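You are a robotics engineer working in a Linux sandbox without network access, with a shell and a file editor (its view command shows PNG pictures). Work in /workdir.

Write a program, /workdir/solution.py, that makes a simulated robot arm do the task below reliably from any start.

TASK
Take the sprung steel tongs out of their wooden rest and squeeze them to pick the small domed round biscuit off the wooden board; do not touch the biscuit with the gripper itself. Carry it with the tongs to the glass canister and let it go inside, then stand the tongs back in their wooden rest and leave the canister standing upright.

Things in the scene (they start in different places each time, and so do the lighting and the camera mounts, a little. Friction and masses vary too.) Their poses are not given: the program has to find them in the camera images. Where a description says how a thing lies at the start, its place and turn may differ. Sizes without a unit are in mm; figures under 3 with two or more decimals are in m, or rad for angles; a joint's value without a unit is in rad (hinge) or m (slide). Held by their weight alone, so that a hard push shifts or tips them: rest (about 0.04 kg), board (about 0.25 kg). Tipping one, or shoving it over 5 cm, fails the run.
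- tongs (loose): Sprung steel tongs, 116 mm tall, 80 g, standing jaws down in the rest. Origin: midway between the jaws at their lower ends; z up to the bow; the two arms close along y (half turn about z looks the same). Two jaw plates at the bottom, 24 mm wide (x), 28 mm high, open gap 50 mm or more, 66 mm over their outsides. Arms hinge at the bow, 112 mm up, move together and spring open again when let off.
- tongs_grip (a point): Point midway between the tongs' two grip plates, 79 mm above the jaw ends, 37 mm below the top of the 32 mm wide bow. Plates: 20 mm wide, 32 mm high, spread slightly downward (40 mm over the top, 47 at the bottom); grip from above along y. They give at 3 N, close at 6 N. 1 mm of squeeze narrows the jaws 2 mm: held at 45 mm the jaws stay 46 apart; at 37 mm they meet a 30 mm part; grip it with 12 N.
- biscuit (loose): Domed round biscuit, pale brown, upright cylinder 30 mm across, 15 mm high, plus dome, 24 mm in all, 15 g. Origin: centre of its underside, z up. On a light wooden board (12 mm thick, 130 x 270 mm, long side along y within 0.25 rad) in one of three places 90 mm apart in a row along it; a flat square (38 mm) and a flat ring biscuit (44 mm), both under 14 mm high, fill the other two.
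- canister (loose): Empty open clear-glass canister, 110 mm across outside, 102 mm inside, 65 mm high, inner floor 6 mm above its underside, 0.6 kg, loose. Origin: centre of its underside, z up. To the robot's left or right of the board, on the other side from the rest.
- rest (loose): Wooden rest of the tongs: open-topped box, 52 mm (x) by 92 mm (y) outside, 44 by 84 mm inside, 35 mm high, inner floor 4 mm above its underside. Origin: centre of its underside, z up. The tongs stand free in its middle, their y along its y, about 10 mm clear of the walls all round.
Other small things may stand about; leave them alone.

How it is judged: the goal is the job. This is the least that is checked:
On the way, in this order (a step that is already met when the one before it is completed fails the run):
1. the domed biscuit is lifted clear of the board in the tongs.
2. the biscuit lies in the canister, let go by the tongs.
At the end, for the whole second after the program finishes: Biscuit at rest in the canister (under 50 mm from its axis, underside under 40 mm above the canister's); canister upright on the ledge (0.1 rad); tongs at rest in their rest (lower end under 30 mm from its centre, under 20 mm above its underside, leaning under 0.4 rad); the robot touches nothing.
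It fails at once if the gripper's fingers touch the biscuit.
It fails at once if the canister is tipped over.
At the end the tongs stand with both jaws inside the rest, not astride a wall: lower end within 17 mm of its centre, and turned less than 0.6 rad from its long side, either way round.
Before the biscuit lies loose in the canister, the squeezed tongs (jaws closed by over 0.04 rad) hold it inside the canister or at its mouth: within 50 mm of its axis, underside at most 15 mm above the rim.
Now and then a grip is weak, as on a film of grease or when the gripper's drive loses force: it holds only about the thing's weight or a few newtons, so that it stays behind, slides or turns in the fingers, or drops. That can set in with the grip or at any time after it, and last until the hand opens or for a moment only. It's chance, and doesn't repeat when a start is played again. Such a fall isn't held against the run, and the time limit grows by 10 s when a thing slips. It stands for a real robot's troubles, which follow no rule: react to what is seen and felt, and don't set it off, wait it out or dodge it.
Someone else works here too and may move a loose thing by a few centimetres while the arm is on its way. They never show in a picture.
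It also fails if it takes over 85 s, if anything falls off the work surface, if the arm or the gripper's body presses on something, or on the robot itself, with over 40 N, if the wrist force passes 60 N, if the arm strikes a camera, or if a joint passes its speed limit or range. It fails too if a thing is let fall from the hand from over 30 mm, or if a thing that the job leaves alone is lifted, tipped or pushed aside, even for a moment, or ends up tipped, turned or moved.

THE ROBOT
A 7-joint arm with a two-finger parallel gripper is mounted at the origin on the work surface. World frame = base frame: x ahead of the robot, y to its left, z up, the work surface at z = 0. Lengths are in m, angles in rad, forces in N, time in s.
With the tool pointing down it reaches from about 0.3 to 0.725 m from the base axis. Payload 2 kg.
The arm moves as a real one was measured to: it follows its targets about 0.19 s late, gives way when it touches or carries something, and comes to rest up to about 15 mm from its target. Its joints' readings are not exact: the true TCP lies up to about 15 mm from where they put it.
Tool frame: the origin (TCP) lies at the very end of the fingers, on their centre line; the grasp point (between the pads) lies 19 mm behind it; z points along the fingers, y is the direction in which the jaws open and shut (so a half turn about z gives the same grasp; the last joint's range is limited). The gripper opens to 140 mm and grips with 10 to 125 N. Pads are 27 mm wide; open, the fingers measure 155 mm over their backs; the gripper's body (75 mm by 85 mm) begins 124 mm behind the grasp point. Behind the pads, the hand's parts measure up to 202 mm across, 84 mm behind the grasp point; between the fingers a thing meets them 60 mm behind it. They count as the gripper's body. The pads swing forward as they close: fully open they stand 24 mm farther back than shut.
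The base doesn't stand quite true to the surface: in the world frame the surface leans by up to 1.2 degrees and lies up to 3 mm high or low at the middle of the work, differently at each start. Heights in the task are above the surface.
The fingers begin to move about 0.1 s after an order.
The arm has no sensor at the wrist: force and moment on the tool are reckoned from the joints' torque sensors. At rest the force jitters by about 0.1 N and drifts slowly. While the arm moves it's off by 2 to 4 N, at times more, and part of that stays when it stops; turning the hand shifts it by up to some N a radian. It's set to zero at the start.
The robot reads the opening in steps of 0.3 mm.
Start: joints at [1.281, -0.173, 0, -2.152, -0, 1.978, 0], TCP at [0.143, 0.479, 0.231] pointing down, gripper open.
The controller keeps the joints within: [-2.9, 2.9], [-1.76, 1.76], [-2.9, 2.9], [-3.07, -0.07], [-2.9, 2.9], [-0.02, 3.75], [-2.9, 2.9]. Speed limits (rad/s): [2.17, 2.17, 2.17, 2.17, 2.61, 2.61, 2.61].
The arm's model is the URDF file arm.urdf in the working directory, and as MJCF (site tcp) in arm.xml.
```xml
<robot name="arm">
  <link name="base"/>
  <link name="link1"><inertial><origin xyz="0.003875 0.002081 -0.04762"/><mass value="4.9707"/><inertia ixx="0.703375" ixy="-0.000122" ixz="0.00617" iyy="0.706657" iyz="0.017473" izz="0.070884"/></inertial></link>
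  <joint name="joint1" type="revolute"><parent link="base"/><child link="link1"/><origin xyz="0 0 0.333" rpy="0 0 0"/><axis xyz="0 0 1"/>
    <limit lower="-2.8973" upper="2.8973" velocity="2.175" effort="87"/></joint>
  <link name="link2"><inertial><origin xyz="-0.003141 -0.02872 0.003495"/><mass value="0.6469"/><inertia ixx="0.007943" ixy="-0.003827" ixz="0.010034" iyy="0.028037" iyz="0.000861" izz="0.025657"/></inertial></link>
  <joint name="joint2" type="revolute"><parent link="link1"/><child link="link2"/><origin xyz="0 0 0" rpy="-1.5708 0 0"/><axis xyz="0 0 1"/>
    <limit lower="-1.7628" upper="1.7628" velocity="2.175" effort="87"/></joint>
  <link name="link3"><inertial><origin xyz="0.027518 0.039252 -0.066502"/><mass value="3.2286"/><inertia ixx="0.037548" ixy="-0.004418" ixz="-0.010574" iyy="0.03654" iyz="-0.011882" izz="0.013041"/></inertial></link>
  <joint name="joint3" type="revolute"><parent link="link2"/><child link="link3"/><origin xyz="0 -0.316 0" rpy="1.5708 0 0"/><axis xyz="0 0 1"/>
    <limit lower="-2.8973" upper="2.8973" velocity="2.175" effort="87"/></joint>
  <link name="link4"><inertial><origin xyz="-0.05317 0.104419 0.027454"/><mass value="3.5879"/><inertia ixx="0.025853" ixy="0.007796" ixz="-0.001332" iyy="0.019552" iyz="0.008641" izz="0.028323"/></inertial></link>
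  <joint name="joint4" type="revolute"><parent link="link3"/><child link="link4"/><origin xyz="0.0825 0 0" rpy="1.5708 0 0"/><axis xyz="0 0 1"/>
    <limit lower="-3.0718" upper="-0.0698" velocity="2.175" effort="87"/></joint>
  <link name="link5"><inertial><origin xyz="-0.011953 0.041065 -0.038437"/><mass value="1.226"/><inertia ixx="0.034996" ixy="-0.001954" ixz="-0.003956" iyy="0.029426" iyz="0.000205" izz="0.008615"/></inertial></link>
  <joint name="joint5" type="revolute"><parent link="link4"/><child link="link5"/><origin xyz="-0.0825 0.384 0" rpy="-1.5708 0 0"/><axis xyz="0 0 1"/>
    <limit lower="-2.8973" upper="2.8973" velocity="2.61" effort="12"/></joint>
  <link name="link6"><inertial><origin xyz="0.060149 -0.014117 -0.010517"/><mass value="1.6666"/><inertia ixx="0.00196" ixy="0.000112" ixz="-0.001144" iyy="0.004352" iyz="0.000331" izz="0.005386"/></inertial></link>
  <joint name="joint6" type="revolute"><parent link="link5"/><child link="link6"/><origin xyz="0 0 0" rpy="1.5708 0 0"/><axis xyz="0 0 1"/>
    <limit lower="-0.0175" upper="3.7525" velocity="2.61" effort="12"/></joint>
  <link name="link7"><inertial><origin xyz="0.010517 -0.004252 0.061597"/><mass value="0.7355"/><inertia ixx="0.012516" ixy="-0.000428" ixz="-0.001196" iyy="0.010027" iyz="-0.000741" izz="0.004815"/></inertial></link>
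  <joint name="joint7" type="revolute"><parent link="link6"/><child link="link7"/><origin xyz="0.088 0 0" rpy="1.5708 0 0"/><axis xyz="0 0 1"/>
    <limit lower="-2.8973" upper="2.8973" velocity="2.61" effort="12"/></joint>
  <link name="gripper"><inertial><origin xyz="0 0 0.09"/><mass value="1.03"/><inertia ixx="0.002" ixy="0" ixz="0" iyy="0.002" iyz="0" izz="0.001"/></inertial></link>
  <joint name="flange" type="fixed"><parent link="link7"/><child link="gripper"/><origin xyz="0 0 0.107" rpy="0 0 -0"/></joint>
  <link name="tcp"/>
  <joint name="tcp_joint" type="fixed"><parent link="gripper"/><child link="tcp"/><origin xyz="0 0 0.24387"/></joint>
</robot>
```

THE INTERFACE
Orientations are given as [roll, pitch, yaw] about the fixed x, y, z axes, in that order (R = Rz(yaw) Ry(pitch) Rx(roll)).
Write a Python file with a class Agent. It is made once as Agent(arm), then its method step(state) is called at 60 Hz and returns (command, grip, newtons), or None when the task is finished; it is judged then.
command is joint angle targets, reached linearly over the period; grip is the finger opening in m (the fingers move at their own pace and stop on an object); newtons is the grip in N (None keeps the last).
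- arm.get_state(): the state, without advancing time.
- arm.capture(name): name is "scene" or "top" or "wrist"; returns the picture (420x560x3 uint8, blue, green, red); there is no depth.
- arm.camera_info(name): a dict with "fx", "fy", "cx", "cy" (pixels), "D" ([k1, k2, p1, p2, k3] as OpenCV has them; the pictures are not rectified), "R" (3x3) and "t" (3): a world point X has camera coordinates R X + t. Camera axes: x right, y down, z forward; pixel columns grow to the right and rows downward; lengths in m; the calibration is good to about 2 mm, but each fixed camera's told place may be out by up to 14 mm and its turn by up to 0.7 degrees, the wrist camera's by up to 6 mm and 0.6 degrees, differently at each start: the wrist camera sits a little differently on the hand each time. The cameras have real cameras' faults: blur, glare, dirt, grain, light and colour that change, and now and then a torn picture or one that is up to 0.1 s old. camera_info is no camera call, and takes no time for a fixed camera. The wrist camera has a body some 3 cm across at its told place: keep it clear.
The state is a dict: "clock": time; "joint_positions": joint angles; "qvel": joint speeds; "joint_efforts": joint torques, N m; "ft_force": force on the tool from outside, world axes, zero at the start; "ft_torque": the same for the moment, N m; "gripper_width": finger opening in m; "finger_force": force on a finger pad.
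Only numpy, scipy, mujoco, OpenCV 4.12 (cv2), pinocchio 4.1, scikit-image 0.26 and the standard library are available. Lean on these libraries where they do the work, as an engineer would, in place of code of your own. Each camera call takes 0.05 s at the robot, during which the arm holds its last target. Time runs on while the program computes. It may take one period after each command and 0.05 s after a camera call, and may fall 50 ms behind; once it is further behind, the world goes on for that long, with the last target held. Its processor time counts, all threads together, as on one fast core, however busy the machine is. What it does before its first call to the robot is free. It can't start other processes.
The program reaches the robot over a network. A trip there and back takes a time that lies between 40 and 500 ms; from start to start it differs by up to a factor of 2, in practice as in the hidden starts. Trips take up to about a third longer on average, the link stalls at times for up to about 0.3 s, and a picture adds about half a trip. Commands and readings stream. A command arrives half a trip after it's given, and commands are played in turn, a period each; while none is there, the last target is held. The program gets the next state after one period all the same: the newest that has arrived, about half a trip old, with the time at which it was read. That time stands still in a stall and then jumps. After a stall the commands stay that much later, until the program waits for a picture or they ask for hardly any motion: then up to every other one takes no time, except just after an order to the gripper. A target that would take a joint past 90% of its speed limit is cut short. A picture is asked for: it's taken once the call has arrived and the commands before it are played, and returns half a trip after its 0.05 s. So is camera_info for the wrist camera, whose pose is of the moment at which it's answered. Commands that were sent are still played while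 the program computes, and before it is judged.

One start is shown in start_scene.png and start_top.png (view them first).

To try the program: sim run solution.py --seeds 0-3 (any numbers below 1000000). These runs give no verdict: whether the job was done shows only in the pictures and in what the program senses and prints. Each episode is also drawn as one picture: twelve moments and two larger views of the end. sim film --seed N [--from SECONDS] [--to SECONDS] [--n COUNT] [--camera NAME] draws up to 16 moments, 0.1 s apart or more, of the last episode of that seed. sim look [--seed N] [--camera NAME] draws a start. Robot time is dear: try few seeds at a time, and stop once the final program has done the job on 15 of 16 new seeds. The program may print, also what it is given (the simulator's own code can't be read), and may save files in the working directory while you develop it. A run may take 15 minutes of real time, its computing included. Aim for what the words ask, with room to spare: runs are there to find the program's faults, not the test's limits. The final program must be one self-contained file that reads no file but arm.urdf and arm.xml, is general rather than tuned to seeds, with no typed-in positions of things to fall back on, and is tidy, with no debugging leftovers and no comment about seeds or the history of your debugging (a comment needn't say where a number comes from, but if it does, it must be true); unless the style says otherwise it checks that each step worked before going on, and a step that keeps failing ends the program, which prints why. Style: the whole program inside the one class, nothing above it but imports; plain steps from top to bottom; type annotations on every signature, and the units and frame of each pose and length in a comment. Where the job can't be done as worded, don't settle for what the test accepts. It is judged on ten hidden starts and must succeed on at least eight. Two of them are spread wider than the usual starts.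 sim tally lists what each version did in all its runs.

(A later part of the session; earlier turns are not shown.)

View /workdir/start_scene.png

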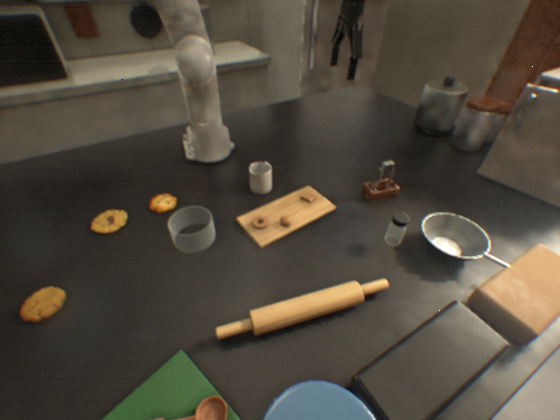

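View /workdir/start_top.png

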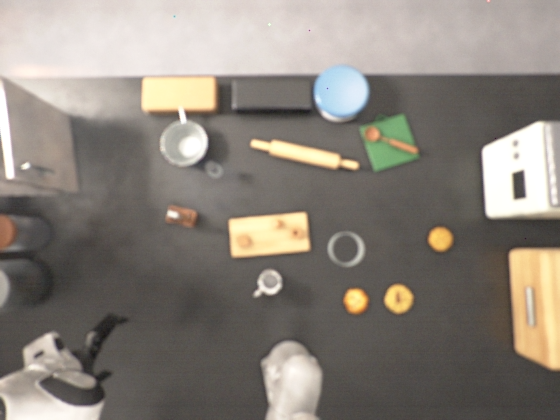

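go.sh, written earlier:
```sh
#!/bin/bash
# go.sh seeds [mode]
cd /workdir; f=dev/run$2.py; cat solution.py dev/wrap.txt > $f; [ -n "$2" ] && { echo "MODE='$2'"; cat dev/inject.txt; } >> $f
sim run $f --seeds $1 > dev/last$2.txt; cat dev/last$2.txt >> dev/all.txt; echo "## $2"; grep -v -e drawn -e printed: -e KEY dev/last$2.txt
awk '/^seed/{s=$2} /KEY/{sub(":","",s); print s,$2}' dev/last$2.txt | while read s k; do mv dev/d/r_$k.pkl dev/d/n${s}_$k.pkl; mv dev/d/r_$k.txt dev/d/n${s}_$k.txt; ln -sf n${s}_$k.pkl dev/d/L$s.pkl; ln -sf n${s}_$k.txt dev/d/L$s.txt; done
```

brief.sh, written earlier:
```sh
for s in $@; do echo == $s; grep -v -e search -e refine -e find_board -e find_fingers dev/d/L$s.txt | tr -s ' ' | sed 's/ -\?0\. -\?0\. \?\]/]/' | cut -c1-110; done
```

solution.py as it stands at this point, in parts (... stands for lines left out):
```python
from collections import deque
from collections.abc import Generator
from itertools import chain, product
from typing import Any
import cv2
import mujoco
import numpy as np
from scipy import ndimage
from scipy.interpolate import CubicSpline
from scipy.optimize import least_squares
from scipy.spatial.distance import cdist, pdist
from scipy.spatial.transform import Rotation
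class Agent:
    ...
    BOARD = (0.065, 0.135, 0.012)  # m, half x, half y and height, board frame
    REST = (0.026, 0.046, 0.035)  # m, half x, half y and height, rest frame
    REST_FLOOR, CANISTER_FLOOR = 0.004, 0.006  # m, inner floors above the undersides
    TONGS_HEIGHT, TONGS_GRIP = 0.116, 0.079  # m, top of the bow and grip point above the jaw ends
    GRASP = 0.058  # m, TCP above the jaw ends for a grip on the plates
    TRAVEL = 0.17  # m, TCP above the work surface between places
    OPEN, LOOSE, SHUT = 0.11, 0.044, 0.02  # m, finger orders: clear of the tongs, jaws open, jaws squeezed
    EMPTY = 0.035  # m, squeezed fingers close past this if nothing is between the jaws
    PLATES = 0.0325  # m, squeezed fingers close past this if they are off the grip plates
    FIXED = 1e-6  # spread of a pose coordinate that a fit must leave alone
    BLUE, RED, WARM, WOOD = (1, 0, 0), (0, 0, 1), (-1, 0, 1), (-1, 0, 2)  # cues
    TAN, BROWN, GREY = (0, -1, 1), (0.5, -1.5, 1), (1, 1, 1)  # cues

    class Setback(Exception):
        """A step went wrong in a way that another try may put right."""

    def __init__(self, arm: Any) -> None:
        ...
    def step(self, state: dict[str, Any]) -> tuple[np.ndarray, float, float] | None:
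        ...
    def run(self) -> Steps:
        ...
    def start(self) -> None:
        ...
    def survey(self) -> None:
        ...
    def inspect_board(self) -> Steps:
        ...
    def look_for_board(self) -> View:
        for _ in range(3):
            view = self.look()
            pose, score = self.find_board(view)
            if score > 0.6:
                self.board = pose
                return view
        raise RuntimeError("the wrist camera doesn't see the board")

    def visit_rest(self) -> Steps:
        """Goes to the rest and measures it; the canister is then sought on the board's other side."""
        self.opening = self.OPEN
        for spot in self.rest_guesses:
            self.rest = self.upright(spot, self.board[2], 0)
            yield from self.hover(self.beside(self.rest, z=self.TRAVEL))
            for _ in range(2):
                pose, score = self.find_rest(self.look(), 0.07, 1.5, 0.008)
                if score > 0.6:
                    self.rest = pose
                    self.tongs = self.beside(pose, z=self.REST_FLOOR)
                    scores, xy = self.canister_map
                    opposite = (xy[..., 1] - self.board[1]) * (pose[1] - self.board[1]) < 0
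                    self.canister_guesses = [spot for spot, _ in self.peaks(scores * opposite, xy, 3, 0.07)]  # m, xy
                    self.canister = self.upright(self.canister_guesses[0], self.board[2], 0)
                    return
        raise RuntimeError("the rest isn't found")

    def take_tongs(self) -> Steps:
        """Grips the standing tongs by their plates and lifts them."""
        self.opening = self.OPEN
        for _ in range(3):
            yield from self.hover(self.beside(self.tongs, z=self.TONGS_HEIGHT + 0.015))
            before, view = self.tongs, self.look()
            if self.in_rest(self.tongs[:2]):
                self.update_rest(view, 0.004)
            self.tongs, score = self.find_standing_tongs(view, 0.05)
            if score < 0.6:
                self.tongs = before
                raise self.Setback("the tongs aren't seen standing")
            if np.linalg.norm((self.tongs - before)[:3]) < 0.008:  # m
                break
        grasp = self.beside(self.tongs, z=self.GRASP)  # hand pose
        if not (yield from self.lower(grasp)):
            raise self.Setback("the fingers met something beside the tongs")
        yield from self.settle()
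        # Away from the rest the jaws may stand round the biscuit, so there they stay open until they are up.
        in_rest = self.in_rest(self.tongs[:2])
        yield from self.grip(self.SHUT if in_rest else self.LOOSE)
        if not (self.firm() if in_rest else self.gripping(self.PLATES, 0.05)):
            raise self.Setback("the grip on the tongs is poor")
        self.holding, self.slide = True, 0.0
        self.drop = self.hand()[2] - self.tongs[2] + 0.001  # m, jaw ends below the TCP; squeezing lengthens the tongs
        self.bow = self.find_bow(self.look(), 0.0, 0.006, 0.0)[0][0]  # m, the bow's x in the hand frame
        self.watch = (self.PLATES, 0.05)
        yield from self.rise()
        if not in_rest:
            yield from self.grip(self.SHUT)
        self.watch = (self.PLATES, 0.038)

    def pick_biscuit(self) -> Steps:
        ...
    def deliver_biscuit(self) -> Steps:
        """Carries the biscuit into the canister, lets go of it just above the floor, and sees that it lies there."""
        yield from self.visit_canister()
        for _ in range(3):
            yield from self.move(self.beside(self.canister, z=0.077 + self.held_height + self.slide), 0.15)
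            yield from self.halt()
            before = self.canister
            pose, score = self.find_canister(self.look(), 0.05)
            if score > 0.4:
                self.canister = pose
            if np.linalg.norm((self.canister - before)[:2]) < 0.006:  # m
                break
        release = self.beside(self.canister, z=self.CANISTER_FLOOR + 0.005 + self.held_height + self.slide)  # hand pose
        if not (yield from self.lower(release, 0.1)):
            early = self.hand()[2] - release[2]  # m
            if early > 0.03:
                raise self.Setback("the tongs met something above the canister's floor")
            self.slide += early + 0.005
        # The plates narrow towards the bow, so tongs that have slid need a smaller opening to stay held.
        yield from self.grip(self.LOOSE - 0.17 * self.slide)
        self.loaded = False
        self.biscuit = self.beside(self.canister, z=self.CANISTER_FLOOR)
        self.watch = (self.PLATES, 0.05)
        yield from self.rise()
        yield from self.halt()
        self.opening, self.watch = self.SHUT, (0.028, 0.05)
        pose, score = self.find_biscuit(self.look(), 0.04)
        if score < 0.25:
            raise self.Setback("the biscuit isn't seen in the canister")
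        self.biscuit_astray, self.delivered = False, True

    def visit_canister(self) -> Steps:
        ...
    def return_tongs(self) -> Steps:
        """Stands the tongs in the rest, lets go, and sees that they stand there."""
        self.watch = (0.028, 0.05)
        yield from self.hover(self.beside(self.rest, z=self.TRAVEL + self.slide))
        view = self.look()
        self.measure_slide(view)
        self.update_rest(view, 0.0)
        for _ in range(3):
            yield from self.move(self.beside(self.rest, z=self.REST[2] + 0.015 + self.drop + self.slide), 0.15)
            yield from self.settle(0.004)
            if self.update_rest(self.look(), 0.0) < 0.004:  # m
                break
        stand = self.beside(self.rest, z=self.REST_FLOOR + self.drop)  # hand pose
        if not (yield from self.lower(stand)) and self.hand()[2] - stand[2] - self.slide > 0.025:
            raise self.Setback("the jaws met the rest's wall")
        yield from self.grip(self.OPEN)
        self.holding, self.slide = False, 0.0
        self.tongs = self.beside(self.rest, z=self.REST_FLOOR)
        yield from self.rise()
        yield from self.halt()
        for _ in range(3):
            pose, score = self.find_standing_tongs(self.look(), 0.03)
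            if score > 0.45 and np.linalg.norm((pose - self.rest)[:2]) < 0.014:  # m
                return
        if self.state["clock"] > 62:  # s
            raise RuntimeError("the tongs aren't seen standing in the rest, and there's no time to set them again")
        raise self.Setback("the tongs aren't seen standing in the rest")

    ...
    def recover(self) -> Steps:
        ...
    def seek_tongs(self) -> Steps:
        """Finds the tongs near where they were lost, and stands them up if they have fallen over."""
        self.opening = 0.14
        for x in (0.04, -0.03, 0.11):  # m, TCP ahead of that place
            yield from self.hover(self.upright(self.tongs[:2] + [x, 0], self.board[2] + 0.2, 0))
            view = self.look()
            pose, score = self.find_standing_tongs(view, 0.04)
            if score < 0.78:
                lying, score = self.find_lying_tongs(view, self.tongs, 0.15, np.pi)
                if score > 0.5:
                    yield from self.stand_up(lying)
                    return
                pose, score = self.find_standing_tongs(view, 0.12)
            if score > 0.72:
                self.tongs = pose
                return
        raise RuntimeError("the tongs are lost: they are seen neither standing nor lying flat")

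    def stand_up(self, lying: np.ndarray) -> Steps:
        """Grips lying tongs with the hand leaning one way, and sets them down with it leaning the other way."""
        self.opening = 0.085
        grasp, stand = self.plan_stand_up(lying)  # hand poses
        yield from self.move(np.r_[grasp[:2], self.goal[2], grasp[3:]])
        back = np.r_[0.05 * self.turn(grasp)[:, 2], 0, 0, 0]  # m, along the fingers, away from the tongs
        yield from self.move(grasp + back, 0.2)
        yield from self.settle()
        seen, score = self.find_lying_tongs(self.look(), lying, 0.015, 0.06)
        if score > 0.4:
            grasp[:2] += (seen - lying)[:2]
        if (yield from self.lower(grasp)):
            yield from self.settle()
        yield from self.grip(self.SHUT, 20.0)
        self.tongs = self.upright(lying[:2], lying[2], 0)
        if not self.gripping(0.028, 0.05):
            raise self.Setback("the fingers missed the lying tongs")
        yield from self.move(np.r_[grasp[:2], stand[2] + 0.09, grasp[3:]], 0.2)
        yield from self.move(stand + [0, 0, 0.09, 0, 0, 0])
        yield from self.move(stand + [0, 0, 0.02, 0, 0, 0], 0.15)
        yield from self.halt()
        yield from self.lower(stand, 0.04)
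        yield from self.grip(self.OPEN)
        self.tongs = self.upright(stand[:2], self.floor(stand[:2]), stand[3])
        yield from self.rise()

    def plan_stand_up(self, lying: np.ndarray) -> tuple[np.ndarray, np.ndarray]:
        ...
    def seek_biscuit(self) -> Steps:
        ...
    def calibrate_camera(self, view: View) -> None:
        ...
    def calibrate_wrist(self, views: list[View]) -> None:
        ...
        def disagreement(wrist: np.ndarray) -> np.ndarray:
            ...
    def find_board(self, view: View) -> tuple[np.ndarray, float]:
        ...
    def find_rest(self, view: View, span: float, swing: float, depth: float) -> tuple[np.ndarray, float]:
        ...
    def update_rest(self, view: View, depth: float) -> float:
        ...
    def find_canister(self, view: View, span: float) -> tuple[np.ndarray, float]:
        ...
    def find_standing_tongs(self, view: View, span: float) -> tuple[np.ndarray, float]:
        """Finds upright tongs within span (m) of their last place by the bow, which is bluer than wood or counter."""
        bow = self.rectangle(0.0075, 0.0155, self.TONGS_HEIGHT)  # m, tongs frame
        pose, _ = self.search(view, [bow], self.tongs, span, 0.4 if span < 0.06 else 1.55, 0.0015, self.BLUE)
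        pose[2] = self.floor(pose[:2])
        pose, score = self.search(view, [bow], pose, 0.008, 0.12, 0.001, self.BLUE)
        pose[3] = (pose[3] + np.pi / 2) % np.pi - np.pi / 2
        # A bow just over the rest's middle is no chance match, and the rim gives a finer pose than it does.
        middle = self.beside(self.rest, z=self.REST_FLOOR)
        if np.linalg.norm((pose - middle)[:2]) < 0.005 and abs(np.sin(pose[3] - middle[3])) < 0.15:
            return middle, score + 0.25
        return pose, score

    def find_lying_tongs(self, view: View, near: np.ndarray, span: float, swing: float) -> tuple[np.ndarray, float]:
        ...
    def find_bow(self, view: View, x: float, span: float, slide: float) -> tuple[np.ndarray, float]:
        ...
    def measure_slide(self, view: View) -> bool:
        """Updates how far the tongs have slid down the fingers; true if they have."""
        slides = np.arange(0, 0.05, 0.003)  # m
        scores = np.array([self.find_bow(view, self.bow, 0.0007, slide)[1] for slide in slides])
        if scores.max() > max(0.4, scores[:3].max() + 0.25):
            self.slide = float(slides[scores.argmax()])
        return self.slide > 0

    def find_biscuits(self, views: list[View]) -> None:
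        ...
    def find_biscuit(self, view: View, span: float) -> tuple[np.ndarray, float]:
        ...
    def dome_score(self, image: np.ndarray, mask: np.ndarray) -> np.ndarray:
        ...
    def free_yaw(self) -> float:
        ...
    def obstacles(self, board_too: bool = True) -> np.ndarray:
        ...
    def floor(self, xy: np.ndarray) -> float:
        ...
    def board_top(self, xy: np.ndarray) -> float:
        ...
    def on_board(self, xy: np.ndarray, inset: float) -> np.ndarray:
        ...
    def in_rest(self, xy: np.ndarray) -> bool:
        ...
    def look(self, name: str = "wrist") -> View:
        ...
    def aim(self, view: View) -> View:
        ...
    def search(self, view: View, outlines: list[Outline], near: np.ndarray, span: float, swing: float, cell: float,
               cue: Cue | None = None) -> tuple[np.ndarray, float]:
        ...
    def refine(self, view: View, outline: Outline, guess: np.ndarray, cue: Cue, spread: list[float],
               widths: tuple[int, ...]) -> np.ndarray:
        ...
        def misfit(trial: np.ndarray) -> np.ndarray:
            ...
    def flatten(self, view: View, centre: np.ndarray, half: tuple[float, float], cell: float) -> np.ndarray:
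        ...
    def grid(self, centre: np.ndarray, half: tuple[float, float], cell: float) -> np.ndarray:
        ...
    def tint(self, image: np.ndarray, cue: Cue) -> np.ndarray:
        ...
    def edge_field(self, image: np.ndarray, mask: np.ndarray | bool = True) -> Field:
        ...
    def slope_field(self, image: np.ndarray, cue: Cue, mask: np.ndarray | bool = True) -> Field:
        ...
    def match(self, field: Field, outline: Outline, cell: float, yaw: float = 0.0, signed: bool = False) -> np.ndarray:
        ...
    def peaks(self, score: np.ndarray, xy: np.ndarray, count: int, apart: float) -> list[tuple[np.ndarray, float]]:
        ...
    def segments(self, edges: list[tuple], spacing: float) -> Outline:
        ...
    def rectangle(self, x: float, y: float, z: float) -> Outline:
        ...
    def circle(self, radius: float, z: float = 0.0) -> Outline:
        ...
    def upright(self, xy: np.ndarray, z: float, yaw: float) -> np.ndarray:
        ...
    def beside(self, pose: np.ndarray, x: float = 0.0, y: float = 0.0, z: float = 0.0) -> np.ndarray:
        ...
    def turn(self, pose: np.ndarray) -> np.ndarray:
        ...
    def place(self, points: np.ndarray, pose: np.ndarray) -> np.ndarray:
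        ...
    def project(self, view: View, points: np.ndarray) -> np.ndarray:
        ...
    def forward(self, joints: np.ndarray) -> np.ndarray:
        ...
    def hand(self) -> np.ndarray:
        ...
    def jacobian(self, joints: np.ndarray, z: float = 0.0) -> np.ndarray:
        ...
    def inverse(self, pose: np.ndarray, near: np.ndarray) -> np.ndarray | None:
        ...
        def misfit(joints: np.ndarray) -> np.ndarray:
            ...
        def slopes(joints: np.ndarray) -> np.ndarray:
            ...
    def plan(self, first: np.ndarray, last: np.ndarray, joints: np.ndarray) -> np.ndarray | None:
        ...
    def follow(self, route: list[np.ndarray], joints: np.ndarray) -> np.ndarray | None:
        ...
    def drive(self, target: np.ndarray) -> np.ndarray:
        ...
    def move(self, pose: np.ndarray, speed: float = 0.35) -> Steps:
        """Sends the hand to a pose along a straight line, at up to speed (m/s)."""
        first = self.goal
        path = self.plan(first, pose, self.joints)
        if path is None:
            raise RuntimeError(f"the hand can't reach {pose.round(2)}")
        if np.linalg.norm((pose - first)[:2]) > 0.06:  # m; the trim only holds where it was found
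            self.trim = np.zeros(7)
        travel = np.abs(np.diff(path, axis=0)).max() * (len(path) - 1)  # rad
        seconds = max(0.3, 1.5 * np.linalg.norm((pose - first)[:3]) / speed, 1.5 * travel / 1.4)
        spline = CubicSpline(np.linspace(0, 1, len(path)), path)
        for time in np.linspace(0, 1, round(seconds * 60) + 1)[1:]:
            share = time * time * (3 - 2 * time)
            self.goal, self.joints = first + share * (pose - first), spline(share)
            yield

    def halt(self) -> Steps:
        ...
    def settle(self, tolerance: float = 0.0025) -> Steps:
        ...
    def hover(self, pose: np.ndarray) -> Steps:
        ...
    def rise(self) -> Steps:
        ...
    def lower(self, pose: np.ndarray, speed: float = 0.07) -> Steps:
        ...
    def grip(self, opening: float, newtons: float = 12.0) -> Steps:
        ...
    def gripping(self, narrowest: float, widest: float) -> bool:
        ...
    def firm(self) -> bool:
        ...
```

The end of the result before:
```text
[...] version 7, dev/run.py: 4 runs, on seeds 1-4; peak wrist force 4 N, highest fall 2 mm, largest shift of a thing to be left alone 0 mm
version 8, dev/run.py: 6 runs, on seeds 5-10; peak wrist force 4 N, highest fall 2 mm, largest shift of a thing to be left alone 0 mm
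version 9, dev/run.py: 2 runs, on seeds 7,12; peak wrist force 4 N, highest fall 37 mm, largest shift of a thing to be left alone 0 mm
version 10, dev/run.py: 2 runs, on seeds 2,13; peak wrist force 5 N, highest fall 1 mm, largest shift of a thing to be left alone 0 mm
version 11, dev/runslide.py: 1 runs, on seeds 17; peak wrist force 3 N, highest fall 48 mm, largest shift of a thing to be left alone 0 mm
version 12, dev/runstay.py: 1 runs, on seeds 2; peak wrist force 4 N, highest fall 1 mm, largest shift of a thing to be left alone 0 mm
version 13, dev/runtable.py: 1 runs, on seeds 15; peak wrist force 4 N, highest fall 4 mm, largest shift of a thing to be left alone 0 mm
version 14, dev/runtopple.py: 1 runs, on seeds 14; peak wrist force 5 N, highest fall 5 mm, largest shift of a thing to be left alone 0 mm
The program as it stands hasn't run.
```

```bash
cd /workdir && grep -v -e drawn dev/all.txt | tail -90 | cut -c1-260; sed -n 243,246p solution.py; sed -n 680,692p solution.py; ls dev/d | grep -e '^n' -e '^L' | head -60
```

```text
seed 3: ran (54.13 s, 1.75 s of it while the program computed)
  peaks (forces smoothed over 0.04 s; joint_speed as a share of its limit): {'wrist_N': 4.33, 'joint_speed': 0.37}; upsets: ['canister was moved 25 mm at 2.7 s']
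  printed:
    KEY 21365670
seed 4: ran (49.03 s, 1.75 s of it while the program computed)
  peaks (forces smoothed over 0.04 s; joint_speed as a share of its limit): {'wrist_N': 3.99, 'joint_speed': 0.44}
  printed:
    KEY 21365767
4 run
seed 5: ran (51.1 s, 2.33 s of it while the program computed)
  peaks (forces smoothed over 0.04 s; joint_speed as a share of its limit): {'wrist_N': 3.78, 'joint_speed': 0.41}
  printed:
    KEY 21723140457
seed 6: ran (49.86 s, 2.34 s of it while the program computed)
  peaks (forces smoothed over 0.04 s; joint_speed as a share of its limit): {'wrist_N': 3.83, 'joint_speed': 0.4}
  printed:
    KEY 21723149127
seed 7: ran (51.89 s, 2.32 s of it while the program computed)
  peaks (forces smoothed over 0.04 s; joint_speed as a share of its limit): {'wrist_N': 3.18, 'joint_speed': 0.38}
  printed:
    KEY 21723179189
seed 8: ran (54.27 s, 2.37 s of it while the program computed)
  peaks (forces smoothed over 0.04 s; joint_speed as a share of its limit): {'wrist_N': 2.94, 'joint_speed': 0.39}; upsets: ['canister was moved 16 mm at 30.3 s']
  printed:
    KEY 21723182632
seed 9: ran (51.94 s, 2.19 s of it while the program computed)
  peaks (forces smoothed over 0.04 s; joint_speed as a share of its limit): {'wrist_N': 3.19, 'joint_speed': 0.43}; upsets: ['canister was moved 22 mm at 28.0 s']
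  printed:
    KEY 21781144520
seed 10: ran (53.93 s, 2.27 s of it while the program computed)
  peaks (forces smoothed over 0.04 s; joint_speed as a share of its limit): {'wrist_N': 3.57, 'joint_speed': 0.46}
  printed:
    KEY 21782194559
6 run
seed 12: ran (35.14 s, 1.94 s of it while the program computed)
  peaks (forces smoothed over 0.04 s; joint_speed as a share of its limit): {'wrist_N': 3.52, 'joint_speed': 0.43}
  printed:
    KEY 21939901004
    Stopped: probe done
seed 7: ran (36.86 s, 1.88 s of it while the program computed)
  peaks (forces smoothed over 0.04 s; joint_speed as a share of its limit): {'wrist_N': 3.15, 'joint_speed': 0.42}
  printed:
    KEY 21939852641
    Stopped: probe done
2 run
seed 13: ran (46.35 s, 2.42 s of it while the program computed)
  peaks (forces smoothed over 0.04 s; joint_speed as a share of its limit): {'wrist_N': 4.97, 'joint_speed': 0.41}; upsets: ['canister was moved 32 mm at 26.7 s']
  printed:
    KEY 22424790208
    Done after 44.5 s
seed 2: ran (57.97 s, 10.18 s of it while the program computed)
  peaks (forces smoothed over 0.04 s; joint_speed as a share of its limit): {'wrist_N': 2.51, 'joint_speed': 0.44}
  printed:
    KEY 22424740749
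    Setback at 12.0 s: the tongs aren't seen standing
    Setback at 19.4 s: the tongs aren't seen standing
    Setback at 26.7 s: the tongs aren't seen standing
    Setback at 34.0 s: the tongs aren't seen standing
    Setback at 41.4 s: the tongs aren't seen standing
    Setback at 48.6 s: the tongs aren't seen standing
    Setback at 55.8 s: the tongs aren't seen standing
    Stopped: too many setbacks
2 run
seed 17: ran (28.07 s, 5.18 s of it while the program computed)
  peaks (forces smoothed over 0.04 s; joint_speed as a share of its limit): {'wrist_N': 3.23, 'joint_speed': 0.45}
  printed:
    KEY 22512763812
    Setback at 17.9 s: the grip changed to 43.5 mm
    Stopped: the tongs are lost: they are seen neither standing nor lying flat
1 run
seed 2: ran (58.03 s, 3.92 s of it while the program computed)
  peaks (forces smoothed over 0.04 s; joint_speed as a share of its limit): {'wrist_N': 4.12, 'joint_speed': 0.5}; upsets: ['canister was moved 19 mm at 38.7 s']
  printed:
    KEY 22512464863
    Setback at 17.4 s: the grip changed to 51.8 mm
    Done after 56.2 s
1 run
seed 15: ran (59.07 s, 2.83 s of it while the program computed)
  peaks (forces smoothed over 0.04 s; joint_speed as a share of its limit): {'wrist_N': 3.86, 'joint_speed': 0.45}
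  printed:
    KEY 22512687385
    Setback at 27.8 s: the grip changed to 38.5 mm
    Done after 57.3 s
1 run
seed 14: stopped at 85.00 s: out of time (85.0 s, 3.69 s of it while the program computed)
  peaks (forces smoothed over 0.04 s; joint_speed as a share of its limit): {'wrist_N': 4.87, 'joint_speed': 0.55}
  printed:
    KEY 22512611121
    Setback at 20.9 s: the grip changed to 41.7 mm
1 run
                    continue
            break
        if (yield from self.lower(self.beside(self.biscuit, z=self.drop + 0.004))):
            yield from self.settle()
                                     cv2.INTER_LINEAR, borderMode=cv2.BORDER_REPLICATE) for shift in (-1.5, 0, 1.5))
            sharp = np.linalg.norm(ndimage.gaussian_filter1d(profiles, 2, axis=1, order=1, mode="nearest"), axis=2)
            fall = -ndimage.gaussian_filter1d(profiles @ cue, width + 1, axis=1, order=1, mode="nearest")
            strength = np.sqrt(sharp * fall.clip(0)) * (sharp >= ndimage.maximum_filter1d(sharp, 5, axis=1))
            strength[:, :3] = strength[:, -3:] = 0
            found = pixels + steps[strength.argmax(axis=1), None] * normal
            weight = (strength.max(axis=1) / (np.percentile(strength.max(axis=1), 60) + 1e-9)).clip(0, 1)
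            change = least_squares(misfit, change, x_scale="jac", max_nfev=12).x
        return guess + change * spread

    def flatten(self, view: View, centre: np.ndarray, half: tuple[float, float], cell: float) -> np.ndarray:
        """The picture as a map of the level plane through centre: rows along x, columns along y; all sizes in m."""
        rows, columns = (round(length / cell) for length in half)
L1.pkl
L1.txt
L10.pkl
L10.txt
L11.pkl
L11.txt
L12.pkl
L12.txt
L13.pkl
L13.txt
L14.pkl
L14.txt
L15.pkl
L15.txt
L17.pkl
L17.txt
L2.pkl
L2.txt
L23.pkl
L23.txt
L26.pkl
L26.txt
L3.pkl
L3.txt
L4.pkl
L4.txt
L5.pkl
L5.txt
L6.pkl
L6.txt
L7.pkl
L7.txt
L8.pkl
L8.txt
L9.pkl
L9.txt
n13_22424790208.pkl
n13_22424790208.txt
n14_22512611121.pkl
n14_22512611121.txt
n15_22512687385.pkl
n15_22512687385.txt
n17_22512763812.pkl
n17_22512763812.txt
n2_22424740749.pkl
n2_22424740749.txt
n2_22512464863.pkl
n2_22512464863.txt
```

```bash
cd /workdir && bash dev/brief.sh 14 13; python dev/t16.py | sed -n '/-0.6/,/-0.8/p'
```

```text
== 14
 6.1 p3 find_biscuits None
 10.4 p4 find_rest [ 547.5 -337. 10.3 261.7] 0.74
 12.0 p5 find_rest [ 547.6 -337.1 10.2 263.4] 0.75
 12.0 p5 find_standing_tongs [ 547.6 -337.1 14.2 263.4] 1.05
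 14.4 p5 lower True dFz 2.5 [1.4 1.7 2.2]
 15.3 p5 settle 0.9 s [0.3 0.7 0.9] F [0.5 0.4 0.4]
 16.9 p5 grip (0.02,) 35.5 11.6 F [-0.3 1.2 3.9]
 18.2 p6 INJECT pick_biscuit
 23.2 p6 grip (0.02,) 20.1 0.0 F [ 0.2 0.8 -0.5]
 24.7 p7 find_standing_tongs [ 509.1 -207. 9. -100.] 0.2
 24.7 p7 find_lying_tongs [ 567.6 -201. 8.8 58.3] 0.94
 24.7 p7 plan_stand_up [ 567.6 -201. 14.3 -3083.3 -260. 0. ] [ 567.6 -201. 85.9 -3083.3 1310.8 0. ]
 31.9 p7 settle 1.1 s [-0.1 0.4 -1. ] F [ 0.5 0.7 -0.6]
 31.9 p8 find_lying_tongs [ 571.6 -199.5 8.8 58.3] 0.94
 33.7 p8 lower True dFz 1.8 [ 0.5 -0.2 3. ]
 34.6 p8 settle 0.9 s [-0.3 -0.1 0.9] F [1.6 0.3 0.2]
 35.8 p8 grip (0.02, 20.0) 29.6 20.0 F [ 0.1 -0.2 3.4]
 45.8 p8 lower True dFz 4.4 [-2.8 -0. -0.2]
 47.1 p8 grip (0.11,) 110.1 0.0 F [0.7 0.8 0.3]
 53.7 p9 find_standing_tongs [ 564.6 -200. 8.9 58.3] 0.85
 58.1 p9 lower True dFz 2.4 [ 1.8 4.1 -1.1]
 59.0 p9 settle 0.9 s [ 0. -0.8 -1.2] F [ 0.2 1.5 -0.3]
 60.2 p9 grip (0.044,) 44.1 3.4 F [-0.2 0.7 -0.3]
 62.4 p10 grip (0.02,) 33.7 11.9 F [ 0.3 -0.2 -2. ]
 64.3 p11 measure_slide False
 64.3 p11 find_biscuit [ 637.2 54.2 17.2 -189.1] 0.39
 66.8 p11 settle 1.4 s [ 2. -0. 1.1] F [-0.2 1.1 -1.6]
 66.8 p12 find_biscuit [ 638.2 52.2 17.2 -189.1] 0.31
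 68.2 p12 lower True dFz 2.4 [-1.2 0.9 2.4]
 69.5 p12 settle 1.2 s [-1.2 -1.8 -1.3] F [ 0.4 0.5 -0.1]
 70.2 p12 grip (0.02,) 36.4 13.8 F [-0.1 1. 0. ]
 73.0 p13 measure_slide False
 73.0 p13 find_canister [455.3 196.8 1.8 -0.] 0.61
 74.3 p14 find_canister [455.7 196.8 1.3 -0.] 0.59
 76.1 p14 lower True dFz 1.3 [-0.4 -0.7 -0.7]
 76.7 p14 grip (0.044,) 44.1 3.2 F [-0. 1.1 -0.4]
 78.3 p15 find_biscuit [456.7 194.8 7.3 -0.] 0.4
== 13
 6.5 p3 find_biscuits None
 10.1 p4 find_rest [ 435.9 -350.5 5.7 -215.] 0.75
 11.9 p5 find_rest [ 436.4 -350.1 5.4 -215.6] 0.79
 11.9 p5 find_standing_tongs [ 436.4 -350.1 9.4 -215.6] 0.77
 14.7 p5 lower True dFz 2.2 [ 0.5 -0.1 1.8]
 15.0 p5 settle 0.3 s [ 0.7 -0.2 1.9] F [ 4. 2. -0.3]
 16.5 p5 grip (0.02,) 35.2 11.6 F [3.3 1.7 2.8]
 19.9 p7 measure_slide False
 19.9 p7 find_biscuit [474.5 -14.6 14.9 81.1] 0.44
 21.9 p7 settle 0.9 s [ 0.2 -0.5 -1.9] F [3. 2.5 0.8]
 21.9 p8 find_biscuit [474.5 -15.6 14.9 81.1] 0.32
 23.5 p8 lower True dFz 4.4 [0.2 0.3 0.6]
 23.9 p8 settle 0.5 s [0.2 0.3 0.6] F [2.2 2.5 0.7]
 24.8 p8 grip (0.02,) 36.1 13.3 F [2.2 1.7 2.1]
 28.1 p9 measure_slide False
 28.1 p9 find_canister [561.2 272.7 5.9 -0.] 0.63
 29.8 p10 find_canister [561.6 272.1 5.2 -0.] 0.61
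 31.7 p10 lower True dFz 3.5 [-0.6 -0.4 -0.9]
 32.4 p10 grip (0.044,) 44.1 3.1 F [3.5 1.6 0.7]
 33.9 p11 find_biscuit [557.6 271.1 11.2 -0.] 0.4
 37.8 p12 measure_slide False
 37.8 p12 find_rest [ 436.2 -350.3 5.4 -216.4] 0.82
 39.6 p12 settle 0.8 s [ 0.8 0.6 -2.4] F [2.6 2.5 0.2]
 39.6 p13 find_rest [ 436.4 -349.8 5.4 -215.6] 0.75
 41.5 p13 lower True dFz 5.6 [ 1.1 -0.1 2.9]
 42.9 p13 grip (0.11,) 110.1 0.0 F [4.2 3.8 1.4]
 44.5 p14 find_standing_tongs [ 436.4 -349.8 9.4 -215.6] 0.81
(1, 0, -0.6)
 nominal .31 .34 .37 .42 .42 .43 diff -.20 -.18 -.10 -.08 -.06 standing .47 .57 .60 .67 .71 .72
   -.03 -.02 -.05 -.06 -.04 .03 .17 .51 .60 .56 .26 .13 .08 .01 -.02 .03 .05
   -.03 -.03 -.05 -.00 .14 .27 .39 .39 .37 .40 .35 .25 .01 .04 .02 -.02 -.03
   [433.6  10.1  16.7  57.3] .54 .46
   [433.6   8.1  16.7  56.6] .56 .41
   [433.6  11.6  16.7  57.3] .52 .33
   2 5 [ 462.9  314.9   11.5 -358.1] .72 .20
   2 7 [ 463.2  315.4   11.3 -357.9] .76 .29
   14 7 [  554.6  -203.5     8.9 -1410.8] .36 .93
   14 8 [ 492.1  -86.5    6.7 1313.5] .51 .93
   14 9 [ 564.6 -200.     8.9   58.3] .85 .26
(1, 0, -0.8)
```

```bash
cd /workdir && cat > /tmp/e1.py <<'EOF'
exec(open('dev/ed.py').read())
s=s.replace("self.BLUE","self.STEEL")
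rep("BLUE, RED, WARM, WOOD = (1, 0, 0),","STEEL, RED, WARM, WOOD = (1, 0, -0.6),")
rep("by the bow, which is bluer than wood or counter.","by the bright steel of the bow.")
rep("""            if score < 0.6:
                self.tongs = before""","""            if score < 0.42:
                self.tongs = before""")
rep("if score > 0.45 and np.linalg.norm((pose - self.rest)","if score > 0.4 and np.linalg.norm((pose - self.rest)")
rep("if score < 0.78:","if score < 0.7:")
rep("""                if score > 0.5:
                    yield from self.stand_up""","""                if score > 0.6:
                    yield from self.stand_up""")
rep("if score > 0.72:","if score > 0.47:")
rep("""        if score > 0.4:
            grasp[:2] +=""","""        if score > 0.5:
            grasp[:2] +=""")
rep("max(0.4, scores[:3].max() + 0.25)","max(0.3, scores[:3].max() + 0.25)")
rep("""        travel = np.abs(np.diff(path, axis=0)).max() * (len(path) - 1)  # rad
        seconds = max(0.3, 1.5 * np.linalg.norm((pose - first)[:3]) / speed, 1.5 * travel / 1.4)
""","""        fastest = 0.7 * np.array([2.17] * 4 + [2.61] * 3)  # rad/s, a share of the joints' speed limits
        turning = np.abs(np.diff(path, axis=0) / fastest).max() * (len(path) - 1)  # s
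        seconds = max(0.3, 1.5 * np.linalg.norm((pose - first)[:3]) / speed, 1.5 * turning)
""")
save()
EOF
python /tmp/e1.py; awk 'length>120{print FILENAME": "FNR}' solution.py
(dev/go.sh 17 slide & dev/go.sh 20 topple2 & dev/go.sh 21 standing & wait); bash dev/brief.sh 17 20 21
```

```text
solution.py: 693
## standing
seed 21: ran (58.4 s, 2.65 s of it while the program computed)
  peaks (forces smoothed over 0.04 s; joint_speed as a share of its limit): {'wrist_N': 3.66, 'joint_speed': 0.65}
    Setback at 37.5 s: the grip changed to 49.7 mm
    Done after 56.6 s
1 run
## slide
seed 17: ran (62.21 s, 3.3 s of it while the program computed)
  peaks (forces smoothed over 0.04 s; joint_speed as a share of its limit): {'wrist_N': 4.1, 'joint_speed': 0.4}
    Setback at 17.3 s: the tongs have slid in the fingers
    Done after 60.4 s
1 run
## topple2
seed 20: stopped at 85.00 s: out of time (85.0 s, 3.93 s of it while the program computed)
  peaks (forces smoothed over 0.04 s; joint_speed as a share of its limit): {'wrist_N': 4.88, 'joint_speed': 0.69}; upsets: ['canister was moved 26 mm at 2.3 s']
    Setback at 27.6 s: the grip changed to 38.5 mm
    Setback at 67.0 s: the jaws don't hold the biscuit
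    Setback at 77.2 s: the jaws don't hold the biscuit
1 run
== 17
 5.5 p3 find_biscuits None
 9.0 p4 find_rest [ 570.6 268.9 11.3 -137.5] 0.72
 10.5 p5 find_rest [ 571.1 269.1 11.2 -137.1] 0.83
 10.5 p5 find_standing_tongs [ 571.1 269.1 15.2 -137.1] 0.93
 12.5 p5 lower True dFz 1.9 [ 0.3 -1.2 1.8]
 12.8 p5 settle 0.3 s [ 0.5 -1.1 1.8] F [ 1. -0.4 1.5]
 14.2 p5 grip (0.02,) 35.2 11.6 F [ 0.9 -2. 3.2]
 15.3 p6 INJECT pick_biscuit
 17.3 p7 measure_slide True
 18.6 p7 grip (0.02,) 33.7 11.8 F [ 2. -0.6 0.2]
 18.6 p8 measure_slide True
 21.0 p9 measure_slide True
 21.0 p9 find_rest [ 571. 269. 11.2 -137.] 0.89
 22.5 p9 settle 0.7 s [ 0.4 -0.9 -3. ] F [ 1.2 -0.8 1. ]
 22.5 p10 find_rest [ 571.1 269. 11.2 -137.5] 0.79
 24.8 p10 lower True dFz 1.7 [-0.3 -1.4 0.4]
 26.1 p10 grip (0.11,) 110.1 0.0 F [ 3.2 -0.2 2.2]
 27.4 p11 find_standing_tongs [ 571.1 269. 15.2 -137.5] 0.85
 28.7 p12 find_rest [ 571.1 269.2 11.4 -138.8] 0.84
 28.7 p12 find_standing_tongs [ 571.1 269.2 15.4 -138.8] 0.91
 31.3 p12 lower True dFz 2.1 [ 0.4 -1.3 2.1]
 32.1 p12 settle 0.8 s [-0.6 0.9 0.9] F [ 1.7 -1.6 1. ]
 33.6 p12 grip (0.02,) 35.5 11.5 F [ 2. -1.6 5.1]
 36.8 p14 measure_slide False
 36.8 p14 find_biscuit [425.4 12.6 16.6 -2.8] 0.38
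 38.3 p14 settle 0.6 s [-0. 0.3 -1.7] F [1.5 0.4 0.8]
 38.3 p15 find_biscuit [426.4 10.6 16.6 -2.8] 0.32
 39.8 p15 lower True dFz 2.0 [-0.3 0.4 -0.3]
 40.1 p15 settle 0.3 s [-0.2 0.4 -0.2] F [2.1 0.7 1.6]
 40.9 p15 grip (0.02,) 36.1 13.7 F [1.6 0.4 1.1]
 44.6 p16 measure_slide False
 44.6 p16 find_canister [ 552.3 -412.7 -0. 0.] 0.68
 46.0 p17 find_canister [ 552.9 -412.9 -0.6 -0.] 0.66
 47.9 p17 lower True dFz 2.1 [-0.1 0.9 1.2]
 48.5 p17 grip (0.044,) 44.1 3.1 F [ 2.3 -0.6 1. ]
 50.1 p18 find_biscuit [ 552.9 -411.9 5.4 -0.] 0.4
 53.9 p19 measure_slide False
 53.9 p19 find_rest [ 571. 269. 11.4 -139.3] 0.86
 55.5 p19 settle 0.6 s [ 0.3 -1.2 -3.1] F [ 1.9 -1.3 0.5]
 55.5 p20 find_rest [ 571. 269.2 11.4 -138.] 0.73
 57.6 p20 lower True dFz 2.0 [-0.4 -1.3 -0.1]
 58.9 p20 grip (0.11,) 110.1 0.0 F [2.4 0.1 2.5]
 60.4 p21 find_standing_tongs [ 571. 269.2 15.4 -138.] 0.85
== 20
 5.8 p3 find_biscuits None
 10.2 p4 find_rest [ 525. -412. 11.9 -6.] 0.76
 11.7 p5 find_rest [ 524.7 -412.1 12. -5.8] 0.76
 11.7 p5 find_standing_tongs [ 524.7 -412.1 16. -5.8] 1.08
 14.0 p5 lower True dFz 1.8 [0.9 1.1 2.2]
 14.6 p5 settle 0.6 s [1. 1.1 1.9] F [ 3.6 -1.1 1.3]
 16.1 p5 grip (0.02,) 35.5 11.5 F [3.8 0.1 6.2]
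 19.5 p7 measure_slide False
 19.5 p7 find_biscuit [431.5 -63.7 15.3 42.4] 0.43
 21.1 p7 settle 0.6 s [-0.1 -0.8 -1.8] F [ 4.1 -0.3 0.4]
 21.1 p8 find_biscuit [431.5 -63.7 15.3 42.4] 0.4
 22.5 p8 lower True dFz 1.7 [-0.3 -0.8 -0.3]
 22.8 p8 settle 0.3 s [-0.2 -0.8 -0.2] F [ 3.7 -0.8 0.6]
 23.5 p8 grip (0.02,) 36.1 13.7 F [ 4. -0.9 0.4]
 24.4 p8 INJECT deliver_biscuit
 30.1 p8 grip (0.02,) 20.1 0.0 F [-0.4 -0. 1.3]
 32.4 p9 find_standing_tongs [ 413.7 -262.8 8.5 1037.1] 0.21
 32.4 p9 find_lying_tongs [ 397.2 -298.3 9.3 4181.2] 0.94
 32.4 p9 plan_stand_up [ 397.2 -298.3 20.8 -2102. 780. 0. ] [ 377.2 -308.3 86.2 -2102. -790.8 0. ]
 37.9 p9 settle 1.4 s [ 0.1 -0.2 1.2] F [-1.1 -6. -2.6]
 37.9 p10 find_lying_tongs [ 399.7 -301.8 9.4 4241.2] 0.93
 39.7 p10 lower True dFz 3.0 [ 0.1 -0.9 1.3]
 40.0 p10 settle 0.3 s [ 0.2 -1.1 1.2] F [-1.4 -6.1 -1. ]
 41.2 p10 grip (0.02, 20.0) 35.2 20.8 F [-0.6 -6.9 2.7]
 46.3 p10 lower True dFz 2.8 [-2.1 3.6 3.8]
 47.5 p10 grip (0.11,) 110.1 0.0 F [ 1.5 -5. 3.8]
 50.0 p11 find_standing_tongs [ 370.2 -302.3 9. 982.4] 0.81
 53.7 p12 find_standing_tongs [ 369.7 -303.3 8.9 982.4] 0.84
 56.0 p12 lower True dFz 3.7 [ 0. -0.1 0.6]
 56.3 p12 settle 0.3 s [ 0.1 -0.2 0.6] F [1.5 0.6 1.2]
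 57.5 p12 grip (0.044,) 44.1 3.7 F [0.7 0.8 2.7]
 59.6 p13 grip (0.02,) 33.7 12.0 F [ 0.7 -0.1 -0.6]
 61.3 p14 find_biscuit [ 368.2 -302.3 8.9 0.] 0.39
 62.9 p15 measure_slide False
 62.9 p15 find_biscuit [ 371.2 -303.3 9. 42.4] 0.39
 64.6 p15 settle 0.6 s [ 0.7 0.7 -1.7] F [ 3.9 -0.7 0.2]
 64.6 p16 find_biscuit [ 370.2 -303.3 9. 42.4] 0.38
 66.0 p16 lower True dFz 1.4 [ 0.5 0.9 -0.3]
 66.3 p16 settle 0.3 s [ 0.6 0.8 -0.2] F [ 3.3 -1.4 -0.5]
 67.0 p16 grip (0.02,) 34.9 12.0 F [ 3.8 -1.4 -0.3]
 68.7 p16 grip (0.02,) 34.9 11.9 F [ 3.2 -1.6 -0.6]
 68.7 p17 measure_slide False
 70.1 p18 find_biscuit [ 431. -318.7 10.3 0.] 0.38
 72.5 p19 measure_slide False
 72.5 p19 find_biscuit [ 418. -340.7 10.5 -1528.4] 0.38
 74.6 p19 settle 1.0 s [ 1. 0.4 -2. ] F [ 2.6 -6. -0.1]
 74.6 p20 find_biscuit [ 405. -367.7 10.7 -1528.4] 0.17
 76.2 p20 lower True dFz 1.9 [0.2 0.9 1.8]
 76.5 p20 settle 0.3 s [0.4 0.8 1.8] F [ 2.8 -6.3 1.2]
 77.2 p20 grip (0.02,) 33.7 12.0 F [ 2.7 -5.4 1.5]
 78.9 p20 grip (0.02,) 33.7 12.0 F [ 3.5 -6.1 -1.2]
 78.9 p21 measure_slide False
 81.3 p22 find_biscuit [ 495.4 -317.9 11. 0.] 0.35
 82.7 p23 measure_slide False
 82.7 p23 find_biscuit [ 492.4 -313.9 10.9 42.4] 0.39
== 21
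 6.5 p3 find_biscuits None
 10.5 p4 find_rest [ 546.1 268.4 5.1 -349.1] 0.81
 12.3 p5 find_rest [ 546.7 268.5 4.8 -350.1] 0.84
 12.3 p5 find_standing_tongs [ 546.7 268.5 8.8 -350.1] 0.98
 14.7 p5 lower True dFz 1.5 [ 0.2 -1.2 2. ]
 14.9 p5 settle 0.3 s [ 0.4 -1.1 2.1] F [ 0.4 -0.6 1.4]
 16.4 p5 grip (0.02,) 35.2 11.7 F [ 1.5 -0.1 2.9]
 19.7 p7 measure_slide False
 19.7 p7 find_biscuit [ 659.1 7.8 15.2 -394.8] 0.47
 22.7 p7 settle 1.9 s [-0. 0.2 -0.5] F [ 0.9 -0.7 -0.2]
 22.7 p8 find_biscuit [ 660.1 7.8 15.2 -394.8] 0.3
 24.1 p8 lower True dFz 2.0 [-3.5 0.2 1.1]
 25.3 p8 settle 1.3 s [ 1. 0.2 -0.3] F [-0.8 -1.1 0.2]
 26.1 p8 grip (0.02,) 36.1 13.5 F [-0.6 -1.5 -0.4]
 29.0 p9 measure_slide False
 29.0 p9 find_canister [ 433.7 -152.4 7.2 -0.] 0.58
 30.2 p10 find_canister [ 434. -152.3 7.4 0.] 0.6
 31.9 p10 lower True dFz 2.6 [-0.2 0.2 -0.8]
 32.6 p10 grip (0.044,) 44.1 3.1 F [ 0.5 -1.1 1.4]
 34.1 p11 find_biscuit [ 433. -151.3 13.4 0.] 0.4
 34.1 p11 INJECT return_tongs
 39.8 p11 grip (0.02,) 20.1 0.0 F [ 2.6 -0.4 -0.3]
 41.0 p12 find_standing_tongs [514.4 165.4 5. 502.9] 0.79
 42.7 p13 find_standing_tongs [514.9 165.4 5. 502.9] 0.84
 45.0 p13 lower True dFz 2.8 [ 0.6 -0.2 2.1]
 45.2 p13 settle 0.3 s [ 0.7 -0.1 2.1] F [ 1.4 -1. 1.2]
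 46.5 p13 grip (0.044,) 44.1 3.5 F [ 1.5 -0.8 1.4]
 48.6 p14 grip (0.02,) 34.0 11.9 F [ 1.4 -1.7 -1.5]
 50.3 p15 measure_slide False
 50.3 p15 find_rest [ 546.9 268.5 4.8 -349.5] 0.88
 51.9 p15 settle 0.6 s [-0.3 -0.6 -3. ] F [ 1.1 -1.7 1.7]
 51.9 p16 find_rest [ 546.7 268.6 4.8 -349.7] 0.82
 53.7 p16 lower True dFz 0.6 [-0.6 -0.9 -0.1]
 55.0 p16 grip (0.11,) 110.1 0.0 F [ 0.8 -1.4 0.6]
 56.6 p17 find_standing_tongs [ 546.7 268.6 8.8 -349.7] 0.96
```

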